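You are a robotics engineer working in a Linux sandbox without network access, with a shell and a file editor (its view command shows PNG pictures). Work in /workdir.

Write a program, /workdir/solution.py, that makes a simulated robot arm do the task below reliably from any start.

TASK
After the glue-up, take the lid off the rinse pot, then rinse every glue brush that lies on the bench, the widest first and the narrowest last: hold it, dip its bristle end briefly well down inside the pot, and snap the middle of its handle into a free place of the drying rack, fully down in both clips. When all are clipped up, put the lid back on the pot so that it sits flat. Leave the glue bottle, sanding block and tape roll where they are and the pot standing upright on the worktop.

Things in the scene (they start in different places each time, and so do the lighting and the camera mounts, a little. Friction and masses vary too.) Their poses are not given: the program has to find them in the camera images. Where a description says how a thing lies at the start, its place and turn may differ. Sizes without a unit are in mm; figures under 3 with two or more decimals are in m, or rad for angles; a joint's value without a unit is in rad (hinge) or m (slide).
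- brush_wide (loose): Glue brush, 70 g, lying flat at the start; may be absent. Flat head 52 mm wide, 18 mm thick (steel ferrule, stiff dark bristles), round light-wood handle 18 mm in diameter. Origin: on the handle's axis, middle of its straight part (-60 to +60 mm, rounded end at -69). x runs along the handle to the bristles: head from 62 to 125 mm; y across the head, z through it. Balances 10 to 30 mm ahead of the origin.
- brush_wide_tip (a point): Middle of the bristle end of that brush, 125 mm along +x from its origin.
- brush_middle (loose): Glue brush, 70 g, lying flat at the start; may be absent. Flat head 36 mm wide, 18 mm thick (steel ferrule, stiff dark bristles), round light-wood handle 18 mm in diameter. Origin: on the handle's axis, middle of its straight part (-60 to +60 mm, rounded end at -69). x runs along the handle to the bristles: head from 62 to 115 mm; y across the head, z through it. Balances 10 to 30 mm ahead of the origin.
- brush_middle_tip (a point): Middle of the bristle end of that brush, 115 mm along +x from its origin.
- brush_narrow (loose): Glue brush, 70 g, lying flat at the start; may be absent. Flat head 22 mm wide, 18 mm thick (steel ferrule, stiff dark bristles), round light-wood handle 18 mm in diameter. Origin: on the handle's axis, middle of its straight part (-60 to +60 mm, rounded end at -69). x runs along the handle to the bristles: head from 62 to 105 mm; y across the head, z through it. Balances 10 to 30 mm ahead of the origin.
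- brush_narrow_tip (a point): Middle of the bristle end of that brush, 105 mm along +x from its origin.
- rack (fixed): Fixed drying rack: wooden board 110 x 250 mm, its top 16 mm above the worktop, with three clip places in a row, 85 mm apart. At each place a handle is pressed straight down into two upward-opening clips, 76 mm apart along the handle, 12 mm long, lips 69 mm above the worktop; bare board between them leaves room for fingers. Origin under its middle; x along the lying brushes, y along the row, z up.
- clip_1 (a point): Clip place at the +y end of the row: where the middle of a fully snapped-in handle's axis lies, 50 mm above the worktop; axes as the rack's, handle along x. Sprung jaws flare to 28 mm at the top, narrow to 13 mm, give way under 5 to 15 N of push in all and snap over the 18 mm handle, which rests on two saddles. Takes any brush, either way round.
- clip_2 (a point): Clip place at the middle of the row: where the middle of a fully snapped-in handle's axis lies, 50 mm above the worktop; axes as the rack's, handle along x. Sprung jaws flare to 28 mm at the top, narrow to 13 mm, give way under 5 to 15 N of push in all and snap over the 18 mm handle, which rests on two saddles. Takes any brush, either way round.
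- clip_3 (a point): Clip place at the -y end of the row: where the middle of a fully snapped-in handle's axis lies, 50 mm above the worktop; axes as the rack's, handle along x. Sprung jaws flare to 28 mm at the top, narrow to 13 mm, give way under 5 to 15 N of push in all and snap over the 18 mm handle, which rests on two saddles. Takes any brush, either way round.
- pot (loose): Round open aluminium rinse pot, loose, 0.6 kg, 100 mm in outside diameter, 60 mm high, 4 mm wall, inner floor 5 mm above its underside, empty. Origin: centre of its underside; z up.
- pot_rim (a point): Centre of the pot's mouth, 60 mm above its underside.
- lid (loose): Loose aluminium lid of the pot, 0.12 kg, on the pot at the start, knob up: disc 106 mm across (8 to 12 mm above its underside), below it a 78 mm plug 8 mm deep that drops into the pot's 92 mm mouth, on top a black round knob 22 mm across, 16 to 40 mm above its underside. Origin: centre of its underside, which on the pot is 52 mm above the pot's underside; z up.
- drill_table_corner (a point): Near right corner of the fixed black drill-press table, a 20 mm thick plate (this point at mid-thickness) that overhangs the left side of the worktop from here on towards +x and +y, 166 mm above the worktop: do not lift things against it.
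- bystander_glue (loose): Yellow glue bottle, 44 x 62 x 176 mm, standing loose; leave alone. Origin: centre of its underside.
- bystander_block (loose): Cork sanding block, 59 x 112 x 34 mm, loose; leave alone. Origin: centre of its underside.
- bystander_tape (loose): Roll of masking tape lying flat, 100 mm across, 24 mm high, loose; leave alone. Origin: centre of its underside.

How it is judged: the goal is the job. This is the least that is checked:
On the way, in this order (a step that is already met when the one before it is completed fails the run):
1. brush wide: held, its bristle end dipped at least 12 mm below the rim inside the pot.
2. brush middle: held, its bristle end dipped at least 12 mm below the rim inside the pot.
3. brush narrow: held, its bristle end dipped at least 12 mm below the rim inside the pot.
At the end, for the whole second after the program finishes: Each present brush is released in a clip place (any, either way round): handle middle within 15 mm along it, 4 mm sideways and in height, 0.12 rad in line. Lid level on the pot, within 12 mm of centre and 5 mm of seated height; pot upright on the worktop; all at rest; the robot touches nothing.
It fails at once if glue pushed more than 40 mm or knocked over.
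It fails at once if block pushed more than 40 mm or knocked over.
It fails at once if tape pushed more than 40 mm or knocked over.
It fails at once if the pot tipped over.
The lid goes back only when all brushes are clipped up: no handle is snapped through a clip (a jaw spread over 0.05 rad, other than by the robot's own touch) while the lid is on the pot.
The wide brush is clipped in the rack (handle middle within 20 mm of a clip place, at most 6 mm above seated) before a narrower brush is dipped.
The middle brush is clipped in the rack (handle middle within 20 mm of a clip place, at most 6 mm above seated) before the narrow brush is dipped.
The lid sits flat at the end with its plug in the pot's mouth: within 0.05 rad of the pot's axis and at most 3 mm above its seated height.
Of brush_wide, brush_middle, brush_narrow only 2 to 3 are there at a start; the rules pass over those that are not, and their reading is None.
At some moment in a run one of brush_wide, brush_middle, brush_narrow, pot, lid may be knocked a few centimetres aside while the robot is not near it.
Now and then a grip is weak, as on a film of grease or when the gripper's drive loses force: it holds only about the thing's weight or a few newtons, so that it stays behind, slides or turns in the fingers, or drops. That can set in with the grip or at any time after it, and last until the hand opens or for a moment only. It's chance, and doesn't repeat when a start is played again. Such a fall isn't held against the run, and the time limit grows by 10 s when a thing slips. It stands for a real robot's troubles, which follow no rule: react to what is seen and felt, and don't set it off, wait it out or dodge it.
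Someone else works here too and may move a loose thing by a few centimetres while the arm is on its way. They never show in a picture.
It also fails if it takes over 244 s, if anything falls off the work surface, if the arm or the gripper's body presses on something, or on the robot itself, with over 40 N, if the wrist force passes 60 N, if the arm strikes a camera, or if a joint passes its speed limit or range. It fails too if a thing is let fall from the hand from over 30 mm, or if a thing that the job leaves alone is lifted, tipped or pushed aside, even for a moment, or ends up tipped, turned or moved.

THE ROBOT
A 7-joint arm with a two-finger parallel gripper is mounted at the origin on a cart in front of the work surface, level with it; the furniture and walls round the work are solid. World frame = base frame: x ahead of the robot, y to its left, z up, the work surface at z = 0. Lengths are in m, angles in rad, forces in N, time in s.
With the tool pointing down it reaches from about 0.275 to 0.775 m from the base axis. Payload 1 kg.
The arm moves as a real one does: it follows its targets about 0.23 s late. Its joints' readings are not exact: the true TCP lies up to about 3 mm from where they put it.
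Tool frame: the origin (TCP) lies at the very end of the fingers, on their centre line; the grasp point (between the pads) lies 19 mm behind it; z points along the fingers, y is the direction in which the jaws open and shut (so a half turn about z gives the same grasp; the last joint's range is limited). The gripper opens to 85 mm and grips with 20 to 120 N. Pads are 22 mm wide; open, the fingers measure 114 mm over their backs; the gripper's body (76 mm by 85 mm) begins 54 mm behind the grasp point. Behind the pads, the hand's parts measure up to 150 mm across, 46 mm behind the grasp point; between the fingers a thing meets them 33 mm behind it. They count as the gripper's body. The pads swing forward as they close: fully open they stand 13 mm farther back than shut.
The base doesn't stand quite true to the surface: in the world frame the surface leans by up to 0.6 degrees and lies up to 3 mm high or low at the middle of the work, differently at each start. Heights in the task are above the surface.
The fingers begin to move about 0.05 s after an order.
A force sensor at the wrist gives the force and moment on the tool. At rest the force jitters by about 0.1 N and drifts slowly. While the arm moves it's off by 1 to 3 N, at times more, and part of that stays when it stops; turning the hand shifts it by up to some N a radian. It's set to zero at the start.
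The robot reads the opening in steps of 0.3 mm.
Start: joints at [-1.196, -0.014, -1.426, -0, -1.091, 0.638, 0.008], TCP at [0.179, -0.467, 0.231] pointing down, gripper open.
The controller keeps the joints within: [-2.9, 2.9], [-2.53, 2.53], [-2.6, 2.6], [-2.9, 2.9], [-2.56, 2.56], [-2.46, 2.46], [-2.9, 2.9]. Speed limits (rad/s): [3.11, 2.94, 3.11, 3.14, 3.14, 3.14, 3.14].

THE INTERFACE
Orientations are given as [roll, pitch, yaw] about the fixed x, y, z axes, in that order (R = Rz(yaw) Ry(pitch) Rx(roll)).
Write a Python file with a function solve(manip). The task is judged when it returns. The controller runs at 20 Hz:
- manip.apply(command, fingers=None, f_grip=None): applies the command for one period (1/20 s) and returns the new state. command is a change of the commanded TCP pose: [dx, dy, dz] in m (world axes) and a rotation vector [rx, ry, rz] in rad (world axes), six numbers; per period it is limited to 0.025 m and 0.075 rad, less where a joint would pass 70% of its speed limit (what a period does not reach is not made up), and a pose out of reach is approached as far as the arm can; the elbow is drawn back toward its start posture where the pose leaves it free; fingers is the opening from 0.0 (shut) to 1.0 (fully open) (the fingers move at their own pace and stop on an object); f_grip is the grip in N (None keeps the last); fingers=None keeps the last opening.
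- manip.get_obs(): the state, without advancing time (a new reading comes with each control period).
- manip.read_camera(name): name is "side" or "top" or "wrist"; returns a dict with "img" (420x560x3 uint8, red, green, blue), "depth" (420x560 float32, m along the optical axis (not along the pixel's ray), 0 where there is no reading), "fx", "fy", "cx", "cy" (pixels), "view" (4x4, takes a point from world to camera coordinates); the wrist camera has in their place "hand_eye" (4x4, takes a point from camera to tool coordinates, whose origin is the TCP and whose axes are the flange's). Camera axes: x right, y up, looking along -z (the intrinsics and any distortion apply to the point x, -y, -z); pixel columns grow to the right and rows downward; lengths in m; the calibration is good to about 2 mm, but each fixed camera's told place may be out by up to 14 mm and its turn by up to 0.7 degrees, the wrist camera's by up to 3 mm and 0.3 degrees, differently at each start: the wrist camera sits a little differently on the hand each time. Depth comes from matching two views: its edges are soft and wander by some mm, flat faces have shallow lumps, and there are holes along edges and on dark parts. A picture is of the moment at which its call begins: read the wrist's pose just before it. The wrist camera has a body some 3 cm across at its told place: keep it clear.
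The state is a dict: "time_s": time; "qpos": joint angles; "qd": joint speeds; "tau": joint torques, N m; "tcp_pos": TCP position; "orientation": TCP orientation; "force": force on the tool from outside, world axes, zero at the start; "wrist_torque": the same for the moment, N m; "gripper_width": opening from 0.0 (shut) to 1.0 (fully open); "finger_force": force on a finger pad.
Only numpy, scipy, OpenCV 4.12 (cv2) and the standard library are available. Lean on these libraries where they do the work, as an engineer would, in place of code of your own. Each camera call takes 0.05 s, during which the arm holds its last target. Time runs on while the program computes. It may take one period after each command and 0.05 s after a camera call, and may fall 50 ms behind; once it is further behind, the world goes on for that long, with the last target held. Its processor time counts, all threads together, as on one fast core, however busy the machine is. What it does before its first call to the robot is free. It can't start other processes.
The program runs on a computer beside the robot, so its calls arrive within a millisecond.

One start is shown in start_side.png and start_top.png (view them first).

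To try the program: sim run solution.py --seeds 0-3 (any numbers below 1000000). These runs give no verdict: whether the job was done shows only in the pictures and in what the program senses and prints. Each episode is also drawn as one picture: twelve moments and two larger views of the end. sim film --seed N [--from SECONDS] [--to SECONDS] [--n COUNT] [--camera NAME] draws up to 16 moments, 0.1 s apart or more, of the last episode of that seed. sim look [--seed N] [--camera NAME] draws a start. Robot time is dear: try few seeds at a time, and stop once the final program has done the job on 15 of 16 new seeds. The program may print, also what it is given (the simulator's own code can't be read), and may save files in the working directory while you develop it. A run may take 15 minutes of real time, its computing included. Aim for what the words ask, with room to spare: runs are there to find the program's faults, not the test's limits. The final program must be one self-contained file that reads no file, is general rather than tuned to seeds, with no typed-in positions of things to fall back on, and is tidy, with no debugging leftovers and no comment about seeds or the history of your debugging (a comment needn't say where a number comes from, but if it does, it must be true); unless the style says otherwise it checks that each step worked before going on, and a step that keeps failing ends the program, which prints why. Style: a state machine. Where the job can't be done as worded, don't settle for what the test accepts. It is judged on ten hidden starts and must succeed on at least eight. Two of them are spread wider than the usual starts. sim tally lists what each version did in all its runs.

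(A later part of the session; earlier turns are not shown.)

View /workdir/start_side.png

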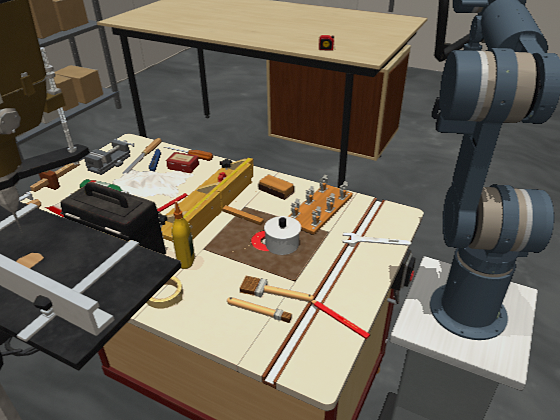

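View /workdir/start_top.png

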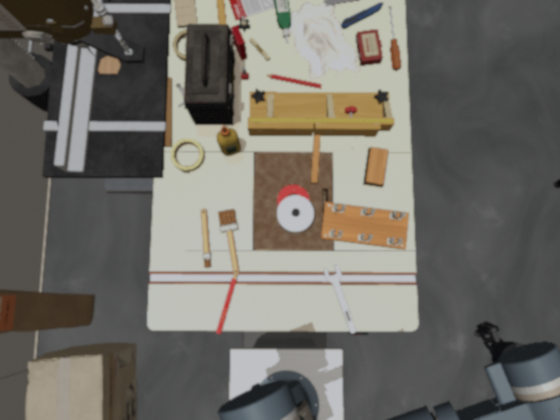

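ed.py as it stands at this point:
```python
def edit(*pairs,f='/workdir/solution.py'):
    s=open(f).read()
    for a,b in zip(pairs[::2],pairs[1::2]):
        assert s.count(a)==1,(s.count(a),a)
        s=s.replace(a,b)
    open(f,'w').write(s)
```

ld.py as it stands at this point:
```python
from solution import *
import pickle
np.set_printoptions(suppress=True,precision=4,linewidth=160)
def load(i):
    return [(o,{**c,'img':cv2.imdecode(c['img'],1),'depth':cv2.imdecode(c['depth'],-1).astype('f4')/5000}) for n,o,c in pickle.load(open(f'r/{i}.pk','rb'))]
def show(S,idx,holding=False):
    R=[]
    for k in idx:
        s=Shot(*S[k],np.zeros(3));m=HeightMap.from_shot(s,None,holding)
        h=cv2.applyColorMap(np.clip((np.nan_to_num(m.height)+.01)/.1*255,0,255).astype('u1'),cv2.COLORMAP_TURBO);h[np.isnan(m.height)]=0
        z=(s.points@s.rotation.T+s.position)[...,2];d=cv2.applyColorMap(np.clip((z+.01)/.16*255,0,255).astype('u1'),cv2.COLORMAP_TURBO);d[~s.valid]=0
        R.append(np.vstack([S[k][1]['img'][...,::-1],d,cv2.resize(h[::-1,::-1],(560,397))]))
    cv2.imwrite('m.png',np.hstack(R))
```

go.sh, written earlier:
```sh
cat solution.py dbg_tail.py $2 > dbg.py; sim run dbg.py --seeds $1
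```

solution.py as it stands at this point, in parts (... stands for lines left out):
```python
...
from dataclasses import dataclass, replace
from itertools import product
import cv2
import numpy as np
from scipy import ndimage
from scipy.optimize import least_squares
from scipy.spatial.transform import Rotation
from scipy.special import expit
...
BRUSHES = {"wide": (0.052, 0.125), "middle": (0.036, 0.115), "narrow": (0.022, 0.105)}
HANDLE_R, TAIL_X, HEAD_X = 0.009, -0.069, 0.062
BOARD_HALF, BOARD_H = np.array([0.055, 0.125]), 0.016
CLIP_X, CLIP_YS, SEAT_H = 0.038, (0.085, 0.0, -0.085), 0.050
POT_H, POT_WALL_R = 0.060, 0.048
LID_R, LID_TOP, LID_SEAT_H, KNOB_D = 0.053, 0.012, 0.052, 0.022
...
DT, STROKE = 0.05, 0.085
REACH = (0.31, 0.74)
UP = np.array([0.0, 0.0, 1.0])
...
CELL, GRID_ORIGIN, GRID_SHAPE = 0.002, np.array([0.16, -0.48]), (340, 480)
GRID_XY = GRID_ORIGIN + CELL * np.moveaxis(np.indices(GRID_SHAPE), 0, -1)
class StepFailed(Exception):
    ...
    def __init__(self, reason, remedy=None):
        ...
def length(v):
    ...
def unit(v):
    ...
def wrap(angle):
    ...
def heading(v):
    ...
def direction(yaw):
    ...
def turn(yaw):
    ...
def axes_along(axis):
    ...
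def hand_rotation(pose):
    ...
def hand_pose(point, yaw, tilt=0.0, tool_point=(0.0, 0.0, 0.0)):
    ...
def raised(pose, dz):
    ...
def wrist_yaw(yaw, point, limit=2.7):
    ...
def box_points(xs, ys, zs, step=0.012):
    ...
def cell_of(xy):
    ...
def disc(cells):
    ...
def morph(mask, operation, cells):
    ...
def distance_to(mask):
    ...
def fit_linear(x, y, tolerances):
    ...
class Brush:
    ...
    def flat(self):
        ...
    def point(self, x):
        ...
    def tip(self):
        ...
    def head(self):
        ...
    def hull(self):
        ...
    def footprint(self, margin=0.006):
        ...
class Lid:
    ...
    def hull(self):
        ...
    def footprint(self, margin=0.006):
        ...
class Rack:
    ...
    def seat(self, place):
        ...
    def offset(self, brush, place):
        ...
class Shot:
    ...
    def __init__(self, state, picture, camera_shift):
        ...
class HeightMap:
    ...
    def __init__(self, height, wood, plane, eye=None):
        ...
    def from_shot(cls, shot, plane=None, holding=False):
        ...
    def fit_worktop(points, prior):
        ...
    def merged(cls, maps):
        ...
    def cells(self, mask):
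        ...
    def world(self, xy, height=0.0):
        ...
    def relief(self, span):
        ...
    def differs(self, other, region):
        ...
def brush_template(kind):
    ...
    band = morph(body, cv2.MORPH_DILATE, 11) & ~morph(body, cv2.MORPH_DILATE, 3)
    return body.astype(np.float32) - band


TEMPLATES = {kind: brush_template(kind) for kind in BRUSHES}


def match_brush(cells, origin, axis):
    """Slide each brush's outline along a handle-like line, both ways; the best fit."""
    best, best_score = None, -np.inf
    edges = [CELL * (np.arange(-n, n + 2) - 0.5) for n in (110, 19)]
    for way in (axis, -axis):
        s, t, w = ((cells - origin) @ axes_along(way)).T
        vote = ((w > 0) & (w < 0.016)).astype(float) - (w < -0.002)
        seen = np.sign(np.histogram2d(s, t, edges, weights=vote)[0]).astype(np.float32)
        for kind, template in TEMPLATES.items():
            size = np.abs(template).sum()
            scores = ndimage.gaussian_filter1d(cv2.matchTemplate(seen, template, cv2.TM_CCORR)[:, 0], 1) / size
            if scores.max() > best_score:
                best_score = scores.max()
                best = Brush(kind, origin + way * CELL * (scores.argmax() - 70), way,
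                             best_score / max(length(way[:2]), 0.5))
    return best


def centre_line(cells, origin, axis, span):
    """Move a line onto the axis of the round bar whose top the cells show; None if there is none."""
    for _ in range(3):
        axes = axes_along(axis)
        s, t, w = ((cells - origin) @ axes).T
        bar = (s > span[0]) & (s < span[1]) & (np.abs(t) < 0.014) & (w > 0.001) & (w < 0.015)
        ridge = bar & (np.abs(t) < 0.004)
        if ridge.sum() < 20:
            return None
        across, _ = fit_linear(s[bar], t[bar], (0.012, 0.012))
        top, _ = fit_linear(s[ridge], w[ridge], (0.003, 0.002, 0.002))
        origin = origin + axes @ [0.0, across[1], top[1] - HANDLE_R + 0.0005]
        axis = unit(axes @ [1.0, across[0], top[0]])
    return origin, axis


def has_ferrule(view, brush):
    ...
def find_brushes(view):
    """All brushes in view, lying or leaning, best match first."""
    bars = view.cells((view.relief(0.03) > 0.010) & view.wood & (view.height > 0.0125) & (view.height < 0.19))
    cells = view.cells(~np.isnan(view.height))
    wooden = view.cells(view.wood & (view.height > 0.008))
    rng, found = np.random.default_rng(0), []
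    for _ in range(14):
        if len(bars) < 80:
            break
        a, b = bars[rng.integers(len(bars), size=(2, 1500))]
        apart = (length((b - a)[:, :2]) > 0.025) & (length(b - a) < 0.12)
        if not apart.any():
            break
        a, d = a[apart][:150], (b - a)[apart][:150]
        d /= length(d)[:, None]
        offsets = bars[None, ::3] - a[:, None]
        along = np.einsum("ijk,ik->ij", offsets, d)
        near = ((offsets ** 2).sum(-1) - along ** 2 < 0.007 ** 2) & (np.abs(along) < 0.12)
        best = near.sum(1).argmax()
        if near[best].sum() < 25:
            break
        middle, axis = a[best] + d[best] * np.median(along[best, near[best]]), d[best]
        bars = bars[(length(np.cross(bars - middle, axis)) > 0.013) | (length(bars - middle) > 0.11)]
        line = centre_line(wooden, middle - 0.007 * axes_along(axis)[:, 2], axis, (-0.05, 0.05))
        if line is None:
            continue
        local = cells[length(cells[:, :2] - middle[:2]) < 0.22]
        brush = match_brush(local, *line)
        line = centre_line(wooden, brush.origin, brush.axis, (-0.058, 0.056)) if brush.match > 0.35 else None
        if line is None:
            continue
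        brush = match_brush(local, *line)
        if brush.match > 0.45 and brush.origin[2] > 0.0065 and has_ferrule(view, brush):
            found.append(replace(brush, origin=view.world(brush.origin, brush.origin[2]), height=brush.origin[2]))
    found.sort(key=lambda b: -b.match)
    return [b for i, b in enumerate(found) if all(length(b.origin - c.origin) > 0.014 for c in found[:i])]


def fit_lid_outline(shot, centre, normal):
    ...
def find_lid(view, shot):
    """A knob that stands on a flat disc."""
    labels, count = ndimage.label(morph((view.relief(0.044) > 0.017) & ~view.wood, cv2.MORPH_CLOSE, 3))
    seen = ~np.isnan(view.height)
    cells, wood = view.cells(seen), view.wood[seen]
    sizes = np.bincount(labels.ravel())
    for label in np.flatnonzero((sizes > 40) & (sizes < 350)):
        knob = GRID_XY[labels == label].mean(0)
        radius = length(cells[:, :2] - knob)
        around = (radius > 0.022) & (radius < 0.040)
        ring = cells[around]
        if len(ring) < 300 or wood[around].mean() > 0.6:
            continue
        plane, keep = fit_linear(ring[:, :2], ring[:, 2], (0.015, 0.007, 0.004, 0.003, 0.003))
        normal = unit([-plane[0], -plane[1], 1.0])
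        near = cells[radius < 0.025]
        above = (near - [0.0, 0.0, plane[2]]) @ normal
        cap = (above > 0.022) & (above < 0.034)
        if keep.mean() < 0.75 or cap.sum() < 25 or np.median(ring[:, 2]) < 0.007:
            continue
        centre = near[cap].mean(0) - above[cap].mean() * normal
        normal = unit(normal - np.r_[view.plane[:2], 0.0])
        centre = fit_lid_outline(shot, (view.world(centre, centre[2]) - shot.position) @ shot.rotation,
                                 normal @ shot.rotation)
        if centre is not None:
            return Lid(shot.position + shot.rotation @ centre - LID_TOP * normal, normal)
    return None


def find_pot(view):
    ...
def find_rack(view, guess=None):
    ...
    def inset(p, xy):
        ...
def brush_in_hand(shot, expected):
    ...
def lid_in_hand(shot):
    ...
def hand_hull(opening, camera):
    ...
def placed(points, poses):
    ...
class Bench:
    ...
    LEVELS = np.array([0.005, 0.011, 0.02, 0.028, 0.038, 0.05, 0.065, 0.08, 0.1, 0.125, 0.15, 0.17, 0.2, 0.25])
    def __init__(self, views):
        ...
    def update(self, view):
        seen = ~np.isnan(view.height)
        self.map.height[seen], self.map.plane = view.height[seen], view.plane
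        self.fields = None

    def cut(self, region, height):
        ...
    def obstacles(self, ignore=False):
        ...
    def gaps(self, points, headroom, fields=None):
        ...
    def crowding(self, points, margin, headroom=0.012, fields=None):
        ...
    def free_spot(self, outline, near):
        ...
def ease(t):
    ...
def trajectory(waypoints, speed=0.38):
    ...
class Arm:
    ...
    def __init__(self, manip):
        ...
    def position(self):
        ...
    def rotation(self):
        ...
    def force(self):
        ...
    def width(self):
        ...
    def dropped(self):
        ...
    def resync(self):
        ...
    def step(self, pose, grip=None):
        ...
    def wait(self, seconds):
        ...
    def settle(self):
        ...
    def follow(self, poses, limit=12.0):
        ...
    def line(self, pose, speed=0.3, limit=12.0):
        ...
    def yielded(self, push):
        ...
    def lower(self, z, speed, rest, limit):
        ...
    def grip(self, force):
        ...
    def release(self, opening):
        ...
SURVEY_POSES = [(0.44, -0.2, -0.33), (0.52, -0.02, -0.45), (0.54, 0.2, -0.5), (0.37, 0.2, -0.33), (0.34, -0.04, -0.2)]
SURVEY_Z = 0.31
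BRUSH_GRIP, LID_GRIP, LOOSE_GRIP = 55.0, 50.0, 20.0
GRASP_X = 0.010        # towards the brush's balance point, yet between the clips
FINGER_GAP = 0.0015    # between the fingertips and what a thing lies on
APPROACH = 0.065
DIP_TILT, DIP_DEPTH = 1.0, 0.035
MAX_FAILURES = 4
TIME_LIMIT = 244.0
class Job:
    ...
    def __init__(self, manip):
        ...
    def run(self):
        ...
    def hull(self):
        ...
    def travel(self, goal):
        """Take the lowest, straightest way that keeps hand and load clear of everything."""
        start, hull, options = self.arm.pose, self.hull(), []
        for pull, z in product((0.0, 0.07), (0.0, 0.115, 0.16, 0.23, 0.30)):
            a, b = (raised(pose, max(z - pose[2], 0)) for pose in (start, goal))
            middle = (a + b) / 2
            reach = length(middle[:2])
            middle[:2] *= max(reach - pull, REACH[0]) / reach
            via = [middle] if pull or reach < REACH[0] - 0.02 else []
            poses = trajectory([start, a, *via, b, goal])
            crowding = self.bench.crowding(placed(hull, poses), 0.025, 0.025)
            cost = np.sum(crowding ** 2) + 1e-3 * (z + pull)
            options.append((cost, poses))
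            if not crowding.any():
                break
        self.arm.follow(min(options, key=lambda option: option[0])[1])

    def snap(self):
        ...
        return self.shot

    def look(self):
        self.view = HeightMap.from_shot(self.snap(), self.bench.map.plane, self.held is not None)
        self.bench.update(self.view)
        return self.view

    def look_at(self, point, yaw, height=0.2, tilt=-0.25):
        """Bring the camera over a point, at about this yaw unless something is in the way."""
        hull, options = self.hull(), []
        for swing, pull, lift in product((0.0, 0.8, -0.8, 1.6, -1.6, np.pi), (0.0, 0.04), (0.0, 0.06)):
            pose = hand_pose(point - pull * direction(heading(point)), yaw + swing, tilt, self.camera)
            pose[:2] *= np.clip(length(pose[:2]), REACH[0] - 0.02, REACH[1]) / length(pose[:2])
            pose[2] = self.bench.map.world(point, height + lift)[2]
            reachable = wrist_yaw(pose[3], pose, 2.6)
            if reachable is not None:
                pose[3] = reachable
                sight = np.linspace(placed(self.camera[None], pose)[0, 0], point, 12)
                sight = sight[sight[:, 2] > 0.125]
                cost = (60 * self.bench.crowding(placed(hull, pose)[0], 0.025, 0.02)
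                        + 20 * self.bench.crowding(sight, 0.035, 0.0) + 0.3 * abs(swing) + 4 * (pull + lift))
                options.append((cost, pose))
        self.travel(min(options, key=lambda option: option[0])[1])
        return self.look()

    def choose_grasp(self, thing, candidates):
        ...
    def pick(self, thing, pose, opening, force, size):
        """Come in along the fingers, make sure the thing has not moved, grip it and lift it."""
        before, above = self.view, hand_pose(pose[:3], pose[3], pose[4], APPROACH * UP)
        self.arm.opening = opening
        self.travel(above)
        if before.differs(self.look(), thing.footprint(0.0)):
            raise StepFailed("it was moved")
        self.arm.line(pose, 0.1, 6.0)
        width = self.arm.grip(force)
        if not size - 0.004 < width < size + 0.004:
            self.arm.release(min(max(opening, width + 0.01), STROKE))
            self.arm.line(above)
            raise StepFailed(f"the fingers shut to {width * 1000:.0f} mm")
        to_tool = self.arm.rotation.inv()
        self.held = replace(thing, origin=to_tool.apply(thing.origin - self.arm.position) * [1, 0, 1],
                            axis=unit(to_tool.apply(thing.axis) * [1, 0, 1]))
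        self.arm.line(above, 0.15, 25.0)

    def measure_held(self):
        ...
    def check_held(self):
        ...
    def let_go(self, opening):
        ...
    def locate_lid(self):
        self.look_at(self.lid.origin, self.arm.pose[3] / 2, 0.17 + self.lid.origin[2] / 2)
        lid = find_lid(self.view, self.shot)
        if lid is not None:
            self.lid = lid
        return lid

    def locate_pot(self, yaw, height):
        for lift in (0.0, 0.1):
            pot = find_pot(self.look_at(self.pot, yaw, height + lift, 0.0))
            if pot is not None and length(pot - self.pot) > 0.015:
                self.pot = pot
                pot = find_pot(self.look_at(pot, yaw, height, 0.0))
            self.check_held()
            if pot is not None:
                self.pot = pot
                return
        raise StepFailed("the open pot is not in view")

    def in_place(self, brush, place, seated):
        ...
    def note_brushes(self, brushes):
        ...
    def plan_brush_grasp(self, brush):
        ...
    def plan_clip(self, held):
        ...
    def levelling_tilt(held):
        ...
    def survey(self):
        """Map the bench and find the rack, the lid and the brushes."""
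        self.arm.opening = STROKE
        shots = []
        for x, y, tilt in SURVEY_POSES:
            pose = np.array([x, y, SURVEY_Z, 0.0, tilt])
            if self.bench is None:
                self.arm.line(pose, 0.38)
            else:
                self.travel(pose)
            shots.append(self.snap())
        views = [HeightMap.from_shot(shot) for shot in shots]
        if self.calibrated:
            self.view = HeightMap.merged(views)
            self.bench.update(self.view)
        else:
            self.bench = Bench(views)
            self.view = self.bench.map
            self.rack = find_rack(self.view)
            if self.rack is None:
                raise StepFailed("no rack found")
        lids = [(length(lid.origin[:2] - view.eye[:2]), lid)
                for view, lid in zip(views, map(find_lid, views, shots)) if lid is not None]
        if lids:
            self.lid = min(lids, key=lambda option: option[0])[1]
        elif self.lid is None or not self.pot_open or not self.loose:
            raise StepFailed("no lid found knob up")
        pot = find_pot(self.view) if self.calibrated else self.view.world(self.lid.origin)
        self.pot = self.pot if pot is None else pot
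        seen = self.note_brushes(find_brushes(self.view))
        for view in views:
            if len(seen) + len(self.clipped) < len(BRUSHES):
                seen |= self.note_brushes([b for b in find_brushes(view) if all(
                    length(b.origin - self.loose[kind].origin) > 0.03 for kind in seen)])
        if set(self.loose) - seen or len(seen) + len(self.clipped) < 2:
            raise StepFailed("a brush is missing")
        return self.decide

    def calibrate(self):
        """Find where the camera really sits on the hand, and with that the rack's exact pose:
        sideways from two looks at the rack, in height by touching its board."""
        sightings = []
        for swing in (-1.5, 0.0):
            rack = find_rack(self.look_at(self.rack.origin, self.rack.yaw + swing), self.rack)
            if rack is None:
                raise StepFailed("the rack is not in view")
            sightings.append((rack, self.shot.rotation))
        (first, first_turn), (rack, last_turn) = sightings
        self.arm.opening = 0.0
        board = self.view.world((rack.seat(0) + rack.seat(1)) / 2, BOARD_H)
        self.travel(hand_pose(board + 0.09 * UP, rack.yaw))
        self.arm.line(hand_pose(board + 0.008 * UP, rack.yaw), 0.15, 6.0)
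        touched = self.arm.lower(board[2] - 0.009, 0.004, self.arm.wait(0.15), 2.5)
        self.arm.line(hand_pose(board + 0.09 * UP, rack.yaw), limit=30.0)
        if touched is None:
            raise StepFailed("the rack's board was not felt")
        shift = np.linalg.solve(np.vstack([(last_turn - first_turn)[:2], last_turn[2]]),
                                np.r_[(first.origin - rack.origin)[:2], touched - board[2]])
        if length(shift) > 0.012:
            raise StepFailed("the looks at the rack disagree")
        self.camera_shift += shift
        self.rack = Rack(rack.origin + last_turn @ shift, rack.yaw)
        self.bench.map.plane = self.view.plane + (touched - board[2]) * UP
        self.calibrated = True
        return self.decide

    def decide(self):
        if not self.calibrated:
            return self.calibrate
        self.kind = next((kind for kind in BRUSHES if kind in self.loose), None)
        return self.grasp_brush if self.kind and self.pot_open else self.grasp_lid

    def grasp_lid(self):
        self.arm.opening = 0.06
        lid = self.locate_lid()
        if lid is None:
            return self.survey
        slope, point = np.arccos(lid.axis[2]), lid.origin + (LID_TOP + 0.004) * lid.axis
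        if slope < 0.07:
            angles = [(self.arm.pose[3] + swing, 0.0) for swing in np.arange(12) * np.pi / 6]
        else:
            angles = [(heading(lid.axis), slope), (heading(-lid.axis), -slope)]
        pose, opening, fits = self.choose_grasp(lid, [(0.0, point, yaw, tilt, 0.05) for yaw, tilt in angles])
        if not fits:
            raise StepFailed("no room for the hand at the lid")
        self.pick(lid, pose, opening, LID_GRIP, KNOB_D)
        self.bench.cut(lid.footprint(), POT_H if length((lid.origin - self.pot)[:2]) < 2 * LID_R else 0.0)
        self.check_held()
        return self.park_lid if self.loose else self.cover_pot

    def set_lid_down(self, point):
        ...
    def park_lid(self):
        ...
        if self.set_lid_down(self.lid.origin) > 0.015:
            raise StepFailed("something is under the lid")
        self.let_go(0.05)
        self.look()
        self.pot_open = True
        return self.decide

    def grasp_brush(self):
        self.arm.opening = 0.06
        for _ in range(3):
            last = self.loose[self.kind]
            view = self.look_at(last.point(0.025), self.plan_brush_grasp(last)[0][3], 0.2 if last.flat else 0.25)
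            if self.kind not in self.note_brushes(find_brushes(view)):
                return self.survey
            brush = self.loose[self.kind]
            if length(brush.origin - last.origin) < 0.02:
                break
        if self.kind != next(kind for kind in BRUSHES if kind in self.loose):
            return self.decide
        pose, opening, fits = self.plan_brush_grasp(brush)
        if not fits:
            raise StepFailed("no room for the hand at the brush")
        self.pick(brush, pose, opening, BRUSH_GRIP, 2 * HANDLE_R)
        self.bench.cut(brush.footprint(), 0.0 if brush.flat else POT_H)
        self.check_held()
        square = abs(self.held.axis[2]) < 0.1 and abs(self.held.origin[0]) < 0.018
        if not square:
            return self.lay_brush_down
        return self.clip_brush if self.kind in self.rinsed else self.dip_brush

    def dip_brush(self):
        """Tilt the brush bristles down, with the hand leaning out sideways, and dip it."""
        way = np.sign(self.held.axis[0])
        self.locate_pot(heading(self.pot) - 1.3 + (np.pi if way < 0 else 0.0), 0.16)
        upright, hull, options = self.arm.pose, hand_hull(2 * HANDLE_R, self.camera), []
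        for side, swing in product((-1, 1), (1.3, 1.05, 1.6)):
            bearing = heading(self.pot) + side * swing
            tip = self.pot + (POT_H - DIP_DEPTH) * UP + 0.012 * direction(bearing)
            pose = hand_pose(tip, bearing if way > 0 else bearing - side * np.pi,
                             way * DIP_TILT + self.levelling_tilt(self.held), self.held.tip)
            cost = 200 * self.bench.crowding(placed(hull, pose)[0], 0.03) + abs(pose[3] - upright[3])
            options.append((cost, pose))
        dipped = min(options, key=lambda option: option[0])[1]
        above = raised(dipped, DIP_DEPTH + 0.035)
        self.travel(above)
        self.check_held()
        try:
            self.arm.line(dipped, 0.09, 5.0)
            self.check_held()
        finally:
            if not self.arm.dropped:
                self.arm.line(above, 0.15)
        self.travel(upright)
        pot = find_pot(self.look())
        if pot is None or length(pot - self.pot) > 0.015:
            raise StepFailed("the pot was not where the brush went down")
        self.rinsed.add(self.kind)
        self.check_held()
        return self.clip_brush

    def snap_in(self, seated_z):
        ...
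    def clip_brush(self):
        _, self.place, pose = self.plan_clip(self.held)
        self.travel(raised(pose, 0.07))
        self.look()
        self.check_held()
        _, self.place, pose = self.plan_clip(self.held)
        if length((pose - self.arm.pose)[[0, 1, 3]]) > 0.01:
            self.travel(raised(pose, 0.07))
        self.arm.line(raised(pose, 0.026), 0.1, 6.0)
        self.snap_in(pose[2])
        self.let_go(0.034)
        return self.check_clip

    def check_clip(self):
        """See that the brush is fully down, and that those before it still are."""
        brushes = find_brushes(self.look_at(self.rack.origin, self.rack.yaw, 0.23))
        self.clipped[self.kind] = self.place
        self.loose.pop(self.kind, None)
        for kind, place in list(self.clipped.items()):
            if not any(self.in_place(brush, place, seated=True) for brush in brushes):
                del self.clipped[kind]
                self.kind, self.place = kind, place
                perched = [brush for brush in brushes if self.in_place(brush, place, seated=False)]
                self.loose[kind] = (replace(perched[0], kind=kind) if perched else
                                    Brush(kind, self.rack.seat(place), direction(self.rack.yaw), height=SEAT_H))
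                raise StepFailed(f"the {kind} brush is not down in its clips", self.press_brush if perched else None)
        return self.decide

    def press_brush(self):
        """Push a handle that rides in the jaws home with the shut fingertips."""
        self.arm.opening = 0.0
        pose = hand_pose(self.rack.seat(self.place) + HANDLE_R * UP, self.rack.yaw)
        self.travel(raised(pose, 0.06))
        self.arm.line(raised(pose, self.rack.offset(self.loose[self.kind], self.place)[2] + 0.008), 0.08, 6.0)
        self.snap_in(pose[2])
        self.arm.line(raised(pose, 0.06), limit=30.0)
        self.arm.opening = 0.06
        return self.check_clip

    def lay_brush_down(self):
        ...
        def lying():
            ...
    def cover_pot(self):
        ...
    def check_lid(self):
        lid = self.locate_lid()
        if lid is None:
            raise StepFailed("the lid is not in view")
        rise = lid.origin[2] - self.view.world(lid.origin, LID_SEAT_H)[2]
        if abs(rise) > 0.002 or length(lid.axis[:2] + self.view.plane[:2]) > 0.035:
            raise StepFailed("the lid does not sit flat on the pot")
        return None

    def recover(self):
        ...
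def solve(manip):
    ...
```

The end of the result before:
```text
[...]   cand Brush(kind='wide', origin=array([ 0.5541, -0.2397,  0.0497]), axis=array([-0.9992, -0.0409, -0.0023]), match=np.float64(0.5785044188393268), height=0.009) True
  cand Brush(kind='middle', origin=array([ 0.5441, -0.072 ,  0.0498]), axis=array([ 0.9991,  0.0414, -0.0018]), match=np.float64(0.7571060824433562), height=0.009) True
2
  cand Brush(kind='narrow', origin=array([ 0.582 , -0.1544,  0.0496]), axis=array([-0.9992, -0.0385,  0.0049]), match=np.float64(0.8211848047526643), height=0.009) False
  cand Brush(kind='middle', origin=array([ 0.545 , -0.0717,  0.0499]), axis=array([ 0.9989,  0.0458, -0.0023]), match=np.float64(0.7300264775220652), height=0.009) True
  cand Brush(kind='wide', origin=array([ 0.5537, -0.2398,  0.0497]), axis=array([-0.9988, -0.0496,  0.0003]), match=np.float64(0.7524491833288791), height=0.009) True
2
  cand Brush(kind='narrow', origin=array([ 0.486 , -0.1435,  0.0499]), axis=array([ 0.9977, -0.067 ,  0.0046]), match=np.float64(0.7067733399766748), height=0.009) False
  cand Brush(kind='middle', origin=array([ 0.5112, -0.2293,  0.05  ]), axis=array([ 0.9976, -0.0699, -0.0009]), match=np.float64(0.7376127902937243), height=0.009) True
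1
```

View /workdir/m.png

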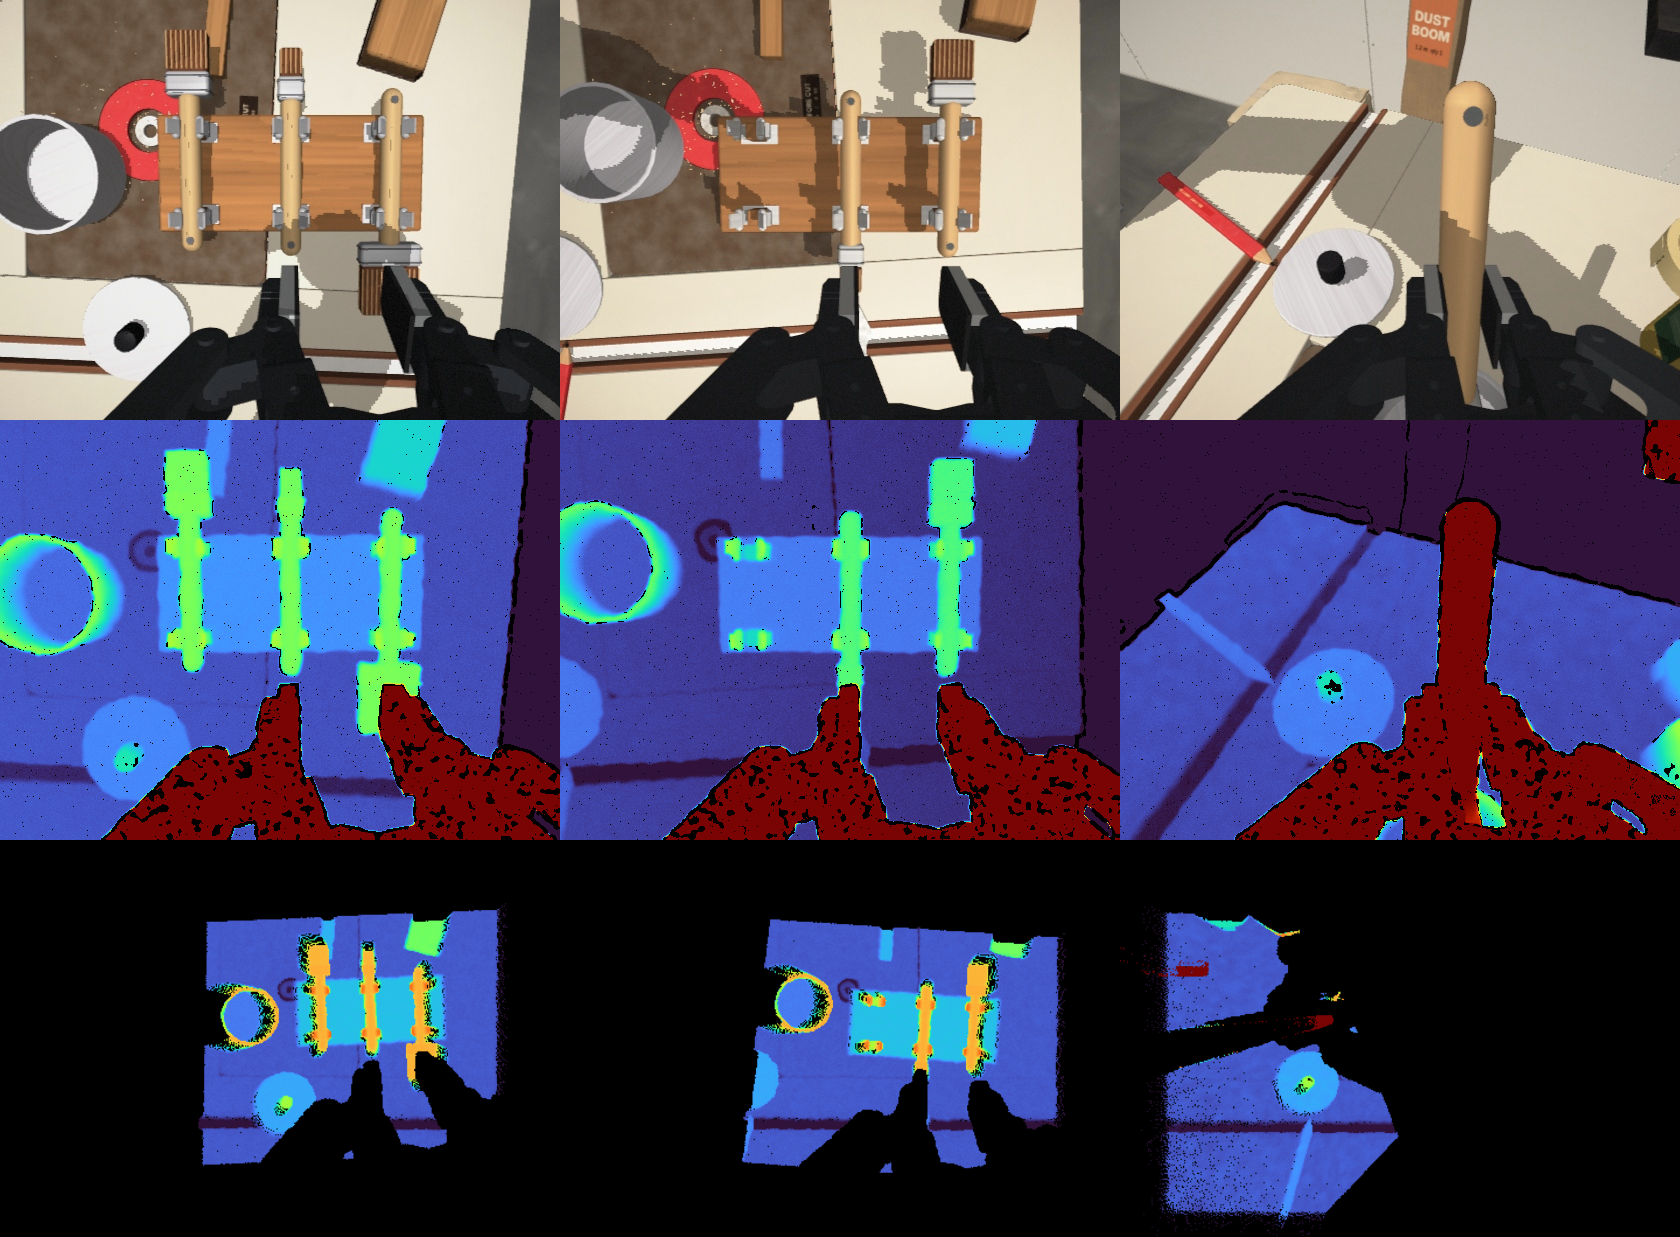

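```bash
cd /workdir; python3 - <<'E'
from ed import edit
s=open('solution.py').read()
a=s.index("def match_brush");b=s.index("def centre_line")
edit(s[a:b],'''def match_brush(cells, wood, origin, axis):
    """Slide each brush's outline along a handle-like line, both ways; the best fit.
    Steel where the ferrule should be helps to tell the head from the tail."""
    best, best_score = None, -np.inf
    edges = [CELL * (np.arange(-n, n + 2) - 0.5) for n in (110, 19)]
    for way in (axis, -axis):
        s, t, w = ((cells - origin) @ axes_along(way)).T
        solid = ((w > 0) & (w < 0.016)).astype(float)
        shape, steel = (np.sign(np.histogram2d(s, t, edges, weights=votes)[0]).astype(np.float32)
                        for votes in (solid - (w < -0.002), solid * np.where(wood, -1, 1)))
        ferrule = ndimage.uniform_filter1d(steel[:, 17:22].mean(1), 9)[40 + round((HEAD_X + 0.008) / CELL):]
        for kind, template in TEMPLATES.items():
            matches = cv2.matchTemplate(shape, template, cv2.TM_CCORR)[:, 0] / np.abs(template).sum()
            scores = ndimage.gaussian_filter1d(matches + 0.1 * ferrule[:len(matches)], 1)
            row = scores.argmax()
            if scores[row] > best_score:
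                best_score = scores[row]
                best = Brush(kind, origin + way * CELL * (row - 70), way, matches[row] / max(length(way[:2]), 0.5))
    return best


''',
'''    cells = view.cells(~np.isnan(view.height))
    wooden''','''    seen = ~np.isnan(view.height)
    cells, wood = view.cells(seen), view.wood[seen]
    wooden''',
'''        local = cells[length(cells[:, :2] - middle[:2]) < 0.22]
        brush = match_brush(local, *line)''','''        local = length(cells[:, :2] - middle[:2]) < 0.22
        brush = match_brush(cells[local], wood[local], *line)''',
"match_brush(local, *line)","match_brush(cells[local], wood[local], *line)",
"~view.wood, cv2.MORPH_CLOSE, 3))","~view.wood, cv2.MORPH_CLOSE, 5))","(sizes > 40)","(sizes > 20)","cap.sum() < 25","cap.sum() < 8",
"height=0.2, tilt=-0.25):","height=0.2, tilt=-0.25, aside=0.0):",
'''        hull, options = self.hull(), []
        for swing''','''        if self.held is None:
            self.arm.opening = STROKE
        hull, options, sight_point = self.hull(), [], self.camera - [0.0, aside, 0.0]
        for swing''',"yaw + swing, tilt, self.camera)","yaw + swing, tilt, sight_point)",
'''    def locate_pot(self, yaw, height):
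''','''    def locate_pot(self, yaw, height, aside=0.0):
        """Find the open pot, looking past what the fingers hold."""
''',"height + lift, 0.0))","height + lift, 0.0, aside))","yaw, height, 0.0))","yaw, height, 0.0, aside))",
"else 0.0), 0.16)","else 0.0), 0.15, 0.06)",
'''        if lid is None:
            return self.survey''','''        if lid is None:
            raise StepFailed("the lid is not where it was", self.survey)''',
'''                return self.survey
            brush =''','''                raise StepFailed(f"the {self.kind} brush is not where it was", self.survey)
            brush =''',
'''    def grasp_lid(self):
        self.arm.opening = 0.06
''','''    def grasp_lid(self):
''','''    def grasp_brush(self):
        self.arm.opening = 0.06
''','''    def grasp_brush(self):
''','''        self.arm.opening = 0.06
        return self.check_clip''','''        return self.check_clip''',
'''            return self.decide
        pose, opening, fits''','''            return self.decide
        for place in range(len(CLIP_YS)):
            if self.kind in self.rinsed and self.in_place(brush, place, seated=False):
                self.place = place
                return self.check_clip
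        pose, opening, fits''',
'''        for pull, z in product((0.0, 0.07), (0.0, 0.115, 0.16, 0.23, 0.30)):''',
'''        # A brush rides high enough for its head to clear the bench should it swing down.
        levels = (0.125, 0.16, 0.0, 0.23, 0.30) if isinstance(self.held, Brush) else (0.0, 0.115, 0.16, 0.23, 0.30)
        for pull, z in product((0.0, 0.07), levels):''',"1e-3 * (z + pull)","4e-5 * len(options)",
"self.arm.line(above, 0.15, 25.0)","self.arm.line(above, 0.15, 32.0)",
"self.look_at(self.rack.origin, self.rack.yaw, 0.23)","self.look_at(self.rack.origin, self.rack.yaw, 0.24, -0.2)",
)
E
python3 - <<'E'
from ld import *
for i,lidxy,rng in((26262,(.382,-.012),range(16,73)),(76947,(.424,.156),range(14,48))):
    S=load(i)
    for k in rng:
        s=Shot(*S[k],np.zeros(3))
        if S[k][0]['gripper_width']<.3 or s.position[2]<.15: continue
        m=HeightMap.from_shot(s);l=find_lid(m,s);vis=np.mean(~np.isnan(m.height[length(GRID_XY-lidxy)<.05]))
        print(k,round(vis,2),l and l.origin,find_pot(m),[(b.kind,b.origin.round(3).tolist(),round(float(b.match),2)) for b in find_brushes(m)])
E
mkdir old; mv r/* old/; time sh go.sh 104,1,2,3
```

```text
16 0.0 None None [('narrow', [0.402, 0.247, 0.014], 0.95), ('wide', [0.417, 0.319, 0.014], 0.92), ('middle', [0.452, 0.148, 0.014], 0.89)]
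18 0.0 None None [('narrow', [0.402, 0.247, 0.014], 0.92), ('middle', [0.452, 0.148, 0.013], 0.92), ('wide', [0.415, 0.316, 0.014], 0.91)]
29 0.4 None None [('wide', [0.406, -0.189, 0.012], 0.95)]
40 0.83 [ 0.3889 -0.0127  0.0051] [0.5366 0.0525 0.0049] [('wide', [0.553, -0.24, 0.053], 0.6)]
41 0.53 [ 0.384  -0.0101  0.0044] [0.5332 0.0513 0.0039] [('middle', [0.454, 0.148, 0.014], 0.95), ('narrow', [0.404, 0.247, 0.014], 0.94)]
52 0.82 [ 0.3889 -0.0127  0.005 ] [0.5371 0.0523 0.0049] [('middle', [0.546, -0.072, 0.054], 0.73), ('wide', [0.553, -0.24, 0.053], 0.58)]
53 0.34 None [0.5311 0.0501 0.0037] [('narrow', [0.404, 0.247, 0.014], 0.94)]
64 0.83 [ 0.3893 -0.0124  0.005 ] [0.5367 0.0525 0.005 ] [('narrow', [0.546, -0.156, 0.054], 0.8), ('middle', [0.546, -0.072, 0.054], 0.76), ('wide', [0.552, -0.24, 0.053], 0.58)]
65 0.39 None [0.5371 0.0529 0.005 ] [('narrow', [0.546, -0.156, 0.054], 0.8), ('wide', [0.552, -0.24, 0.053], 0.75), ('middle', [0.547, -0.072, 0.054], 0.73)]
66 0.95 [ 0.3884 -0.0126  0.0057] [0.5366 0.0525 0.0058] [('narrow', [0.546, -0.157, 0.054], 0.76), ('wide', [0.552, -0.24, 0.054], 0.76), ('middle', [0.546, -0.072, 0.055], 0.7)]
67 0.64 [ 0.386  -0.0101  0.0055] [0.5349 0.054  0.0055] [('middle', [0.545, -0.07, 0.054], 0.74), ('narrow', [0.544, -0.154, 0.054], 0.71)]
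68 0.12 None [0.5314 0.0524 0.0046] []
69 0.98 [ 0.3829 -0.0113  0.0048] [0.5315 0.0512 0.0042] []
70 1.0 [ 0.3862 -0.0124  0.0048] [0.5357 0.0525 0.0046] [('wide', [0.549, -0.24, 0.053], 0.55)]
71 0.95 [ 0.3904 -0.013   0.0053] None [('wide', [0.553, -0.241, 0.054], 0.79), ('narrow', [0.548, -0.157, 0.054], 0.74), ('middle', [0.548, -0.073, 0.054], 0.71)]
72 0.42 None [0.5366 0.053  0.0051] [('narrow', [0.547, -0.156, 0.054], 0.82), ('wide', [0.552, -0.24, 0.053], 0.77), ('middle', [0.546, -0.072, 0.054], 0.75)]
14 1.0 [ 0.4246  0.1562 -0.0008] [ 0.5562  0.0619 -0.0022] [('narrow', [0.42, 0.34, 0.01], 0.95), ('middle', [0.424, 0.271, 0.009], 0.93)]
15 0.99 [ 0.4248  0.1564 -0.0008] None [('middle', [0.425, 0.271, 0.009], 0.91), ('narrow', [0.42, 0.34, 0.01], 0.78)]
17 1.0 [ 0.4251  0.1564 -0.0008] None [('middle', [0.421, 0.269, 0.009], 0.93), ('narrow', [0.422, 0.34, 0.01], 0.72)]
28 0.36 None [ 0.5596  0.0635 -0.0002] [('middle', [0.512, -0.23, 0.047], 0.74)]
29 0.99 [ 0.424   0.1564 -0.001 ] None [('narrow', [0.419, 0.34, 0.01], 0.97)]
40 0.37 None [ 0.5593  0.0631 -0.0001] [('middle', [0.511, -0.229, 0.047], 0.74), ('narrow', [0.52, -0.146, 0.048], 0.7)]
41 0.55 None [ 0.5592  0.064  -0.0001] [('narrow', [0.52, -0.145, 0.048], 0.8), ('middle', [0.512, -0.229, 0.047], 0.74)]
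42 0.53 None [0.5602 0.064  0.0006] [('narrow', [0.519, -0.146, 0.048], 0.76), ('middle', [0.512, -0.229, 0.047], 0.75)]
43 0.33 [0.4282 0.1579 0.0011] [ 0.5586  0.0652 -0.0003] [('narrow', [0.518, -0.143, 0.047], 0.72), ('middle', [0.51, -0.228, 0.046], 0.53)]
44 0.64 [ 0.426   0.1586 -0.0001] [ 0.5554  0.0635 -0.0017] []
45 1.0 [ 0.4249  0.1559 -0.0007] [ 0.5549  0.0621 -0.0021] []
46 0.99 [0.4277 0.1554 0.0003] [ 0.5581  0.0633 -0.0008] [('narrow', [0.519, -0.145, 0.047], 0.59)]
47 0.53 None [ 0.5594  0.0638 -0.0001] [('narrow', [0.52, -0.146, 0.048], 0.81), ('middle', [0.512, -0.23, 0.047], 0.75)]
seed 104: ran (164.08 s, 2.78 s of it while the program computed)
  peaks (forces smoothed over 0.04 s; joint_speed as a share of its limit): {'wrist_N': 17.53, 'joint_speed': 0.51}; upsets: ['brush_wide knocked at 25.2 s']
  printed:
       [('narrow', [0.42, 0.169, 0.009], 0.93), ('wide', [0.501, 0.256, 0.009], 0.89), ('middle', [0.566, 0.321, 0.009], 0.8)]
    76.2 s, grasp_brush: it slipped out of the fingers
    85.7 s, grasp_brush: it has shifted in the fingers
    Done: rinsed and clipped up wide, middle, narrow; the lid is back on the pot.
    id 69518 end 162.4 qmax [1.2  0.83 2.08 0.83 1.38 1.21 2.53]
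seed 1: ran (121.92 s, 2.38 s of it while the program computed)
  peaks (forces smoothed over 0.04 s; joint_speed as a share of its limit): {'wrist_N': 18.58, 'joint_speed': 0.53}; upsets: ['pot knocked at 35.9 s']
  printed:
       [('wide', [0.414, 0.168, 0.01], 0.94), ('narrow', [0.559, 0.308, 0.009], 0.77)]
    37.0 s, grasp_brush: it was moved
    Done: rinsed and clipped up wide, narrow; the lid is back on the pot.
    id 78768 end 120.3 qmax [1.2  0.83 2.04 0.81 1.38 1.12 2.01]
seed 2: ran (122.38 s, 2.13 s of it while the program computed)
  peaks (forces smoothed over 0.04 s; joint_speed as a share of its limit): {'wrist_N': 19.98, 'joint_speed': 0.53}; upsets: ['brush_wide was moved 19 mm at 24.5 s', 'lid knocked at 47.8 s']
  printed:
       [('middle', [0.421, 0.327, 0.009], 0.94), ('wide', [0.412, 0.246, 0.008], 0.86)]
    98.2 s, cover_pot: the lid bears before it is in the pot's mouth
    Done: rinsed and clipped up wide, middle; the lid is back on the pot.
    id 55042 end 120.8 qmax [1.2  0.9  2.19 0.76 1.44 0.93 1.52]
seed 3: ran (110.44 s, 2.09 s of it while the program computed)
  peaks (forces smoothed over 0.04 s; joint_speed as a share of its limit): {'wrist_N': 18.52, 'joint_speed': 0.5}; upsets: ['brush_wide was moved 25 mm at 11.6 s', 'lid knocked at 35.2 s']
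  printed:
       [('wide', [0.565, 0.118, 0.007], 0.93), ('narrow', [0.532, 0.232, 0.008], 0.93)]
    Done: rinsed and clipped up wide, narrow; the lid is back on the pot.
    id 99422 end 108.8 qmax [1.2  1.07 2.11 0.87 1.38 1.31 2.65]
seed 1 drawn, picture: /workdir/pics/film_23_1.png
seed 2 drawn, picture: /workdir/pics/film_23_2.png
seed 3 drawn, picture: /workdir/pics/film_23_3.png
seed 104 drawn, picture: /workdir/pics/film_23_104.png
4 run

real	3m46.913s
user	0m0.030s
sys	0m0.012s
```

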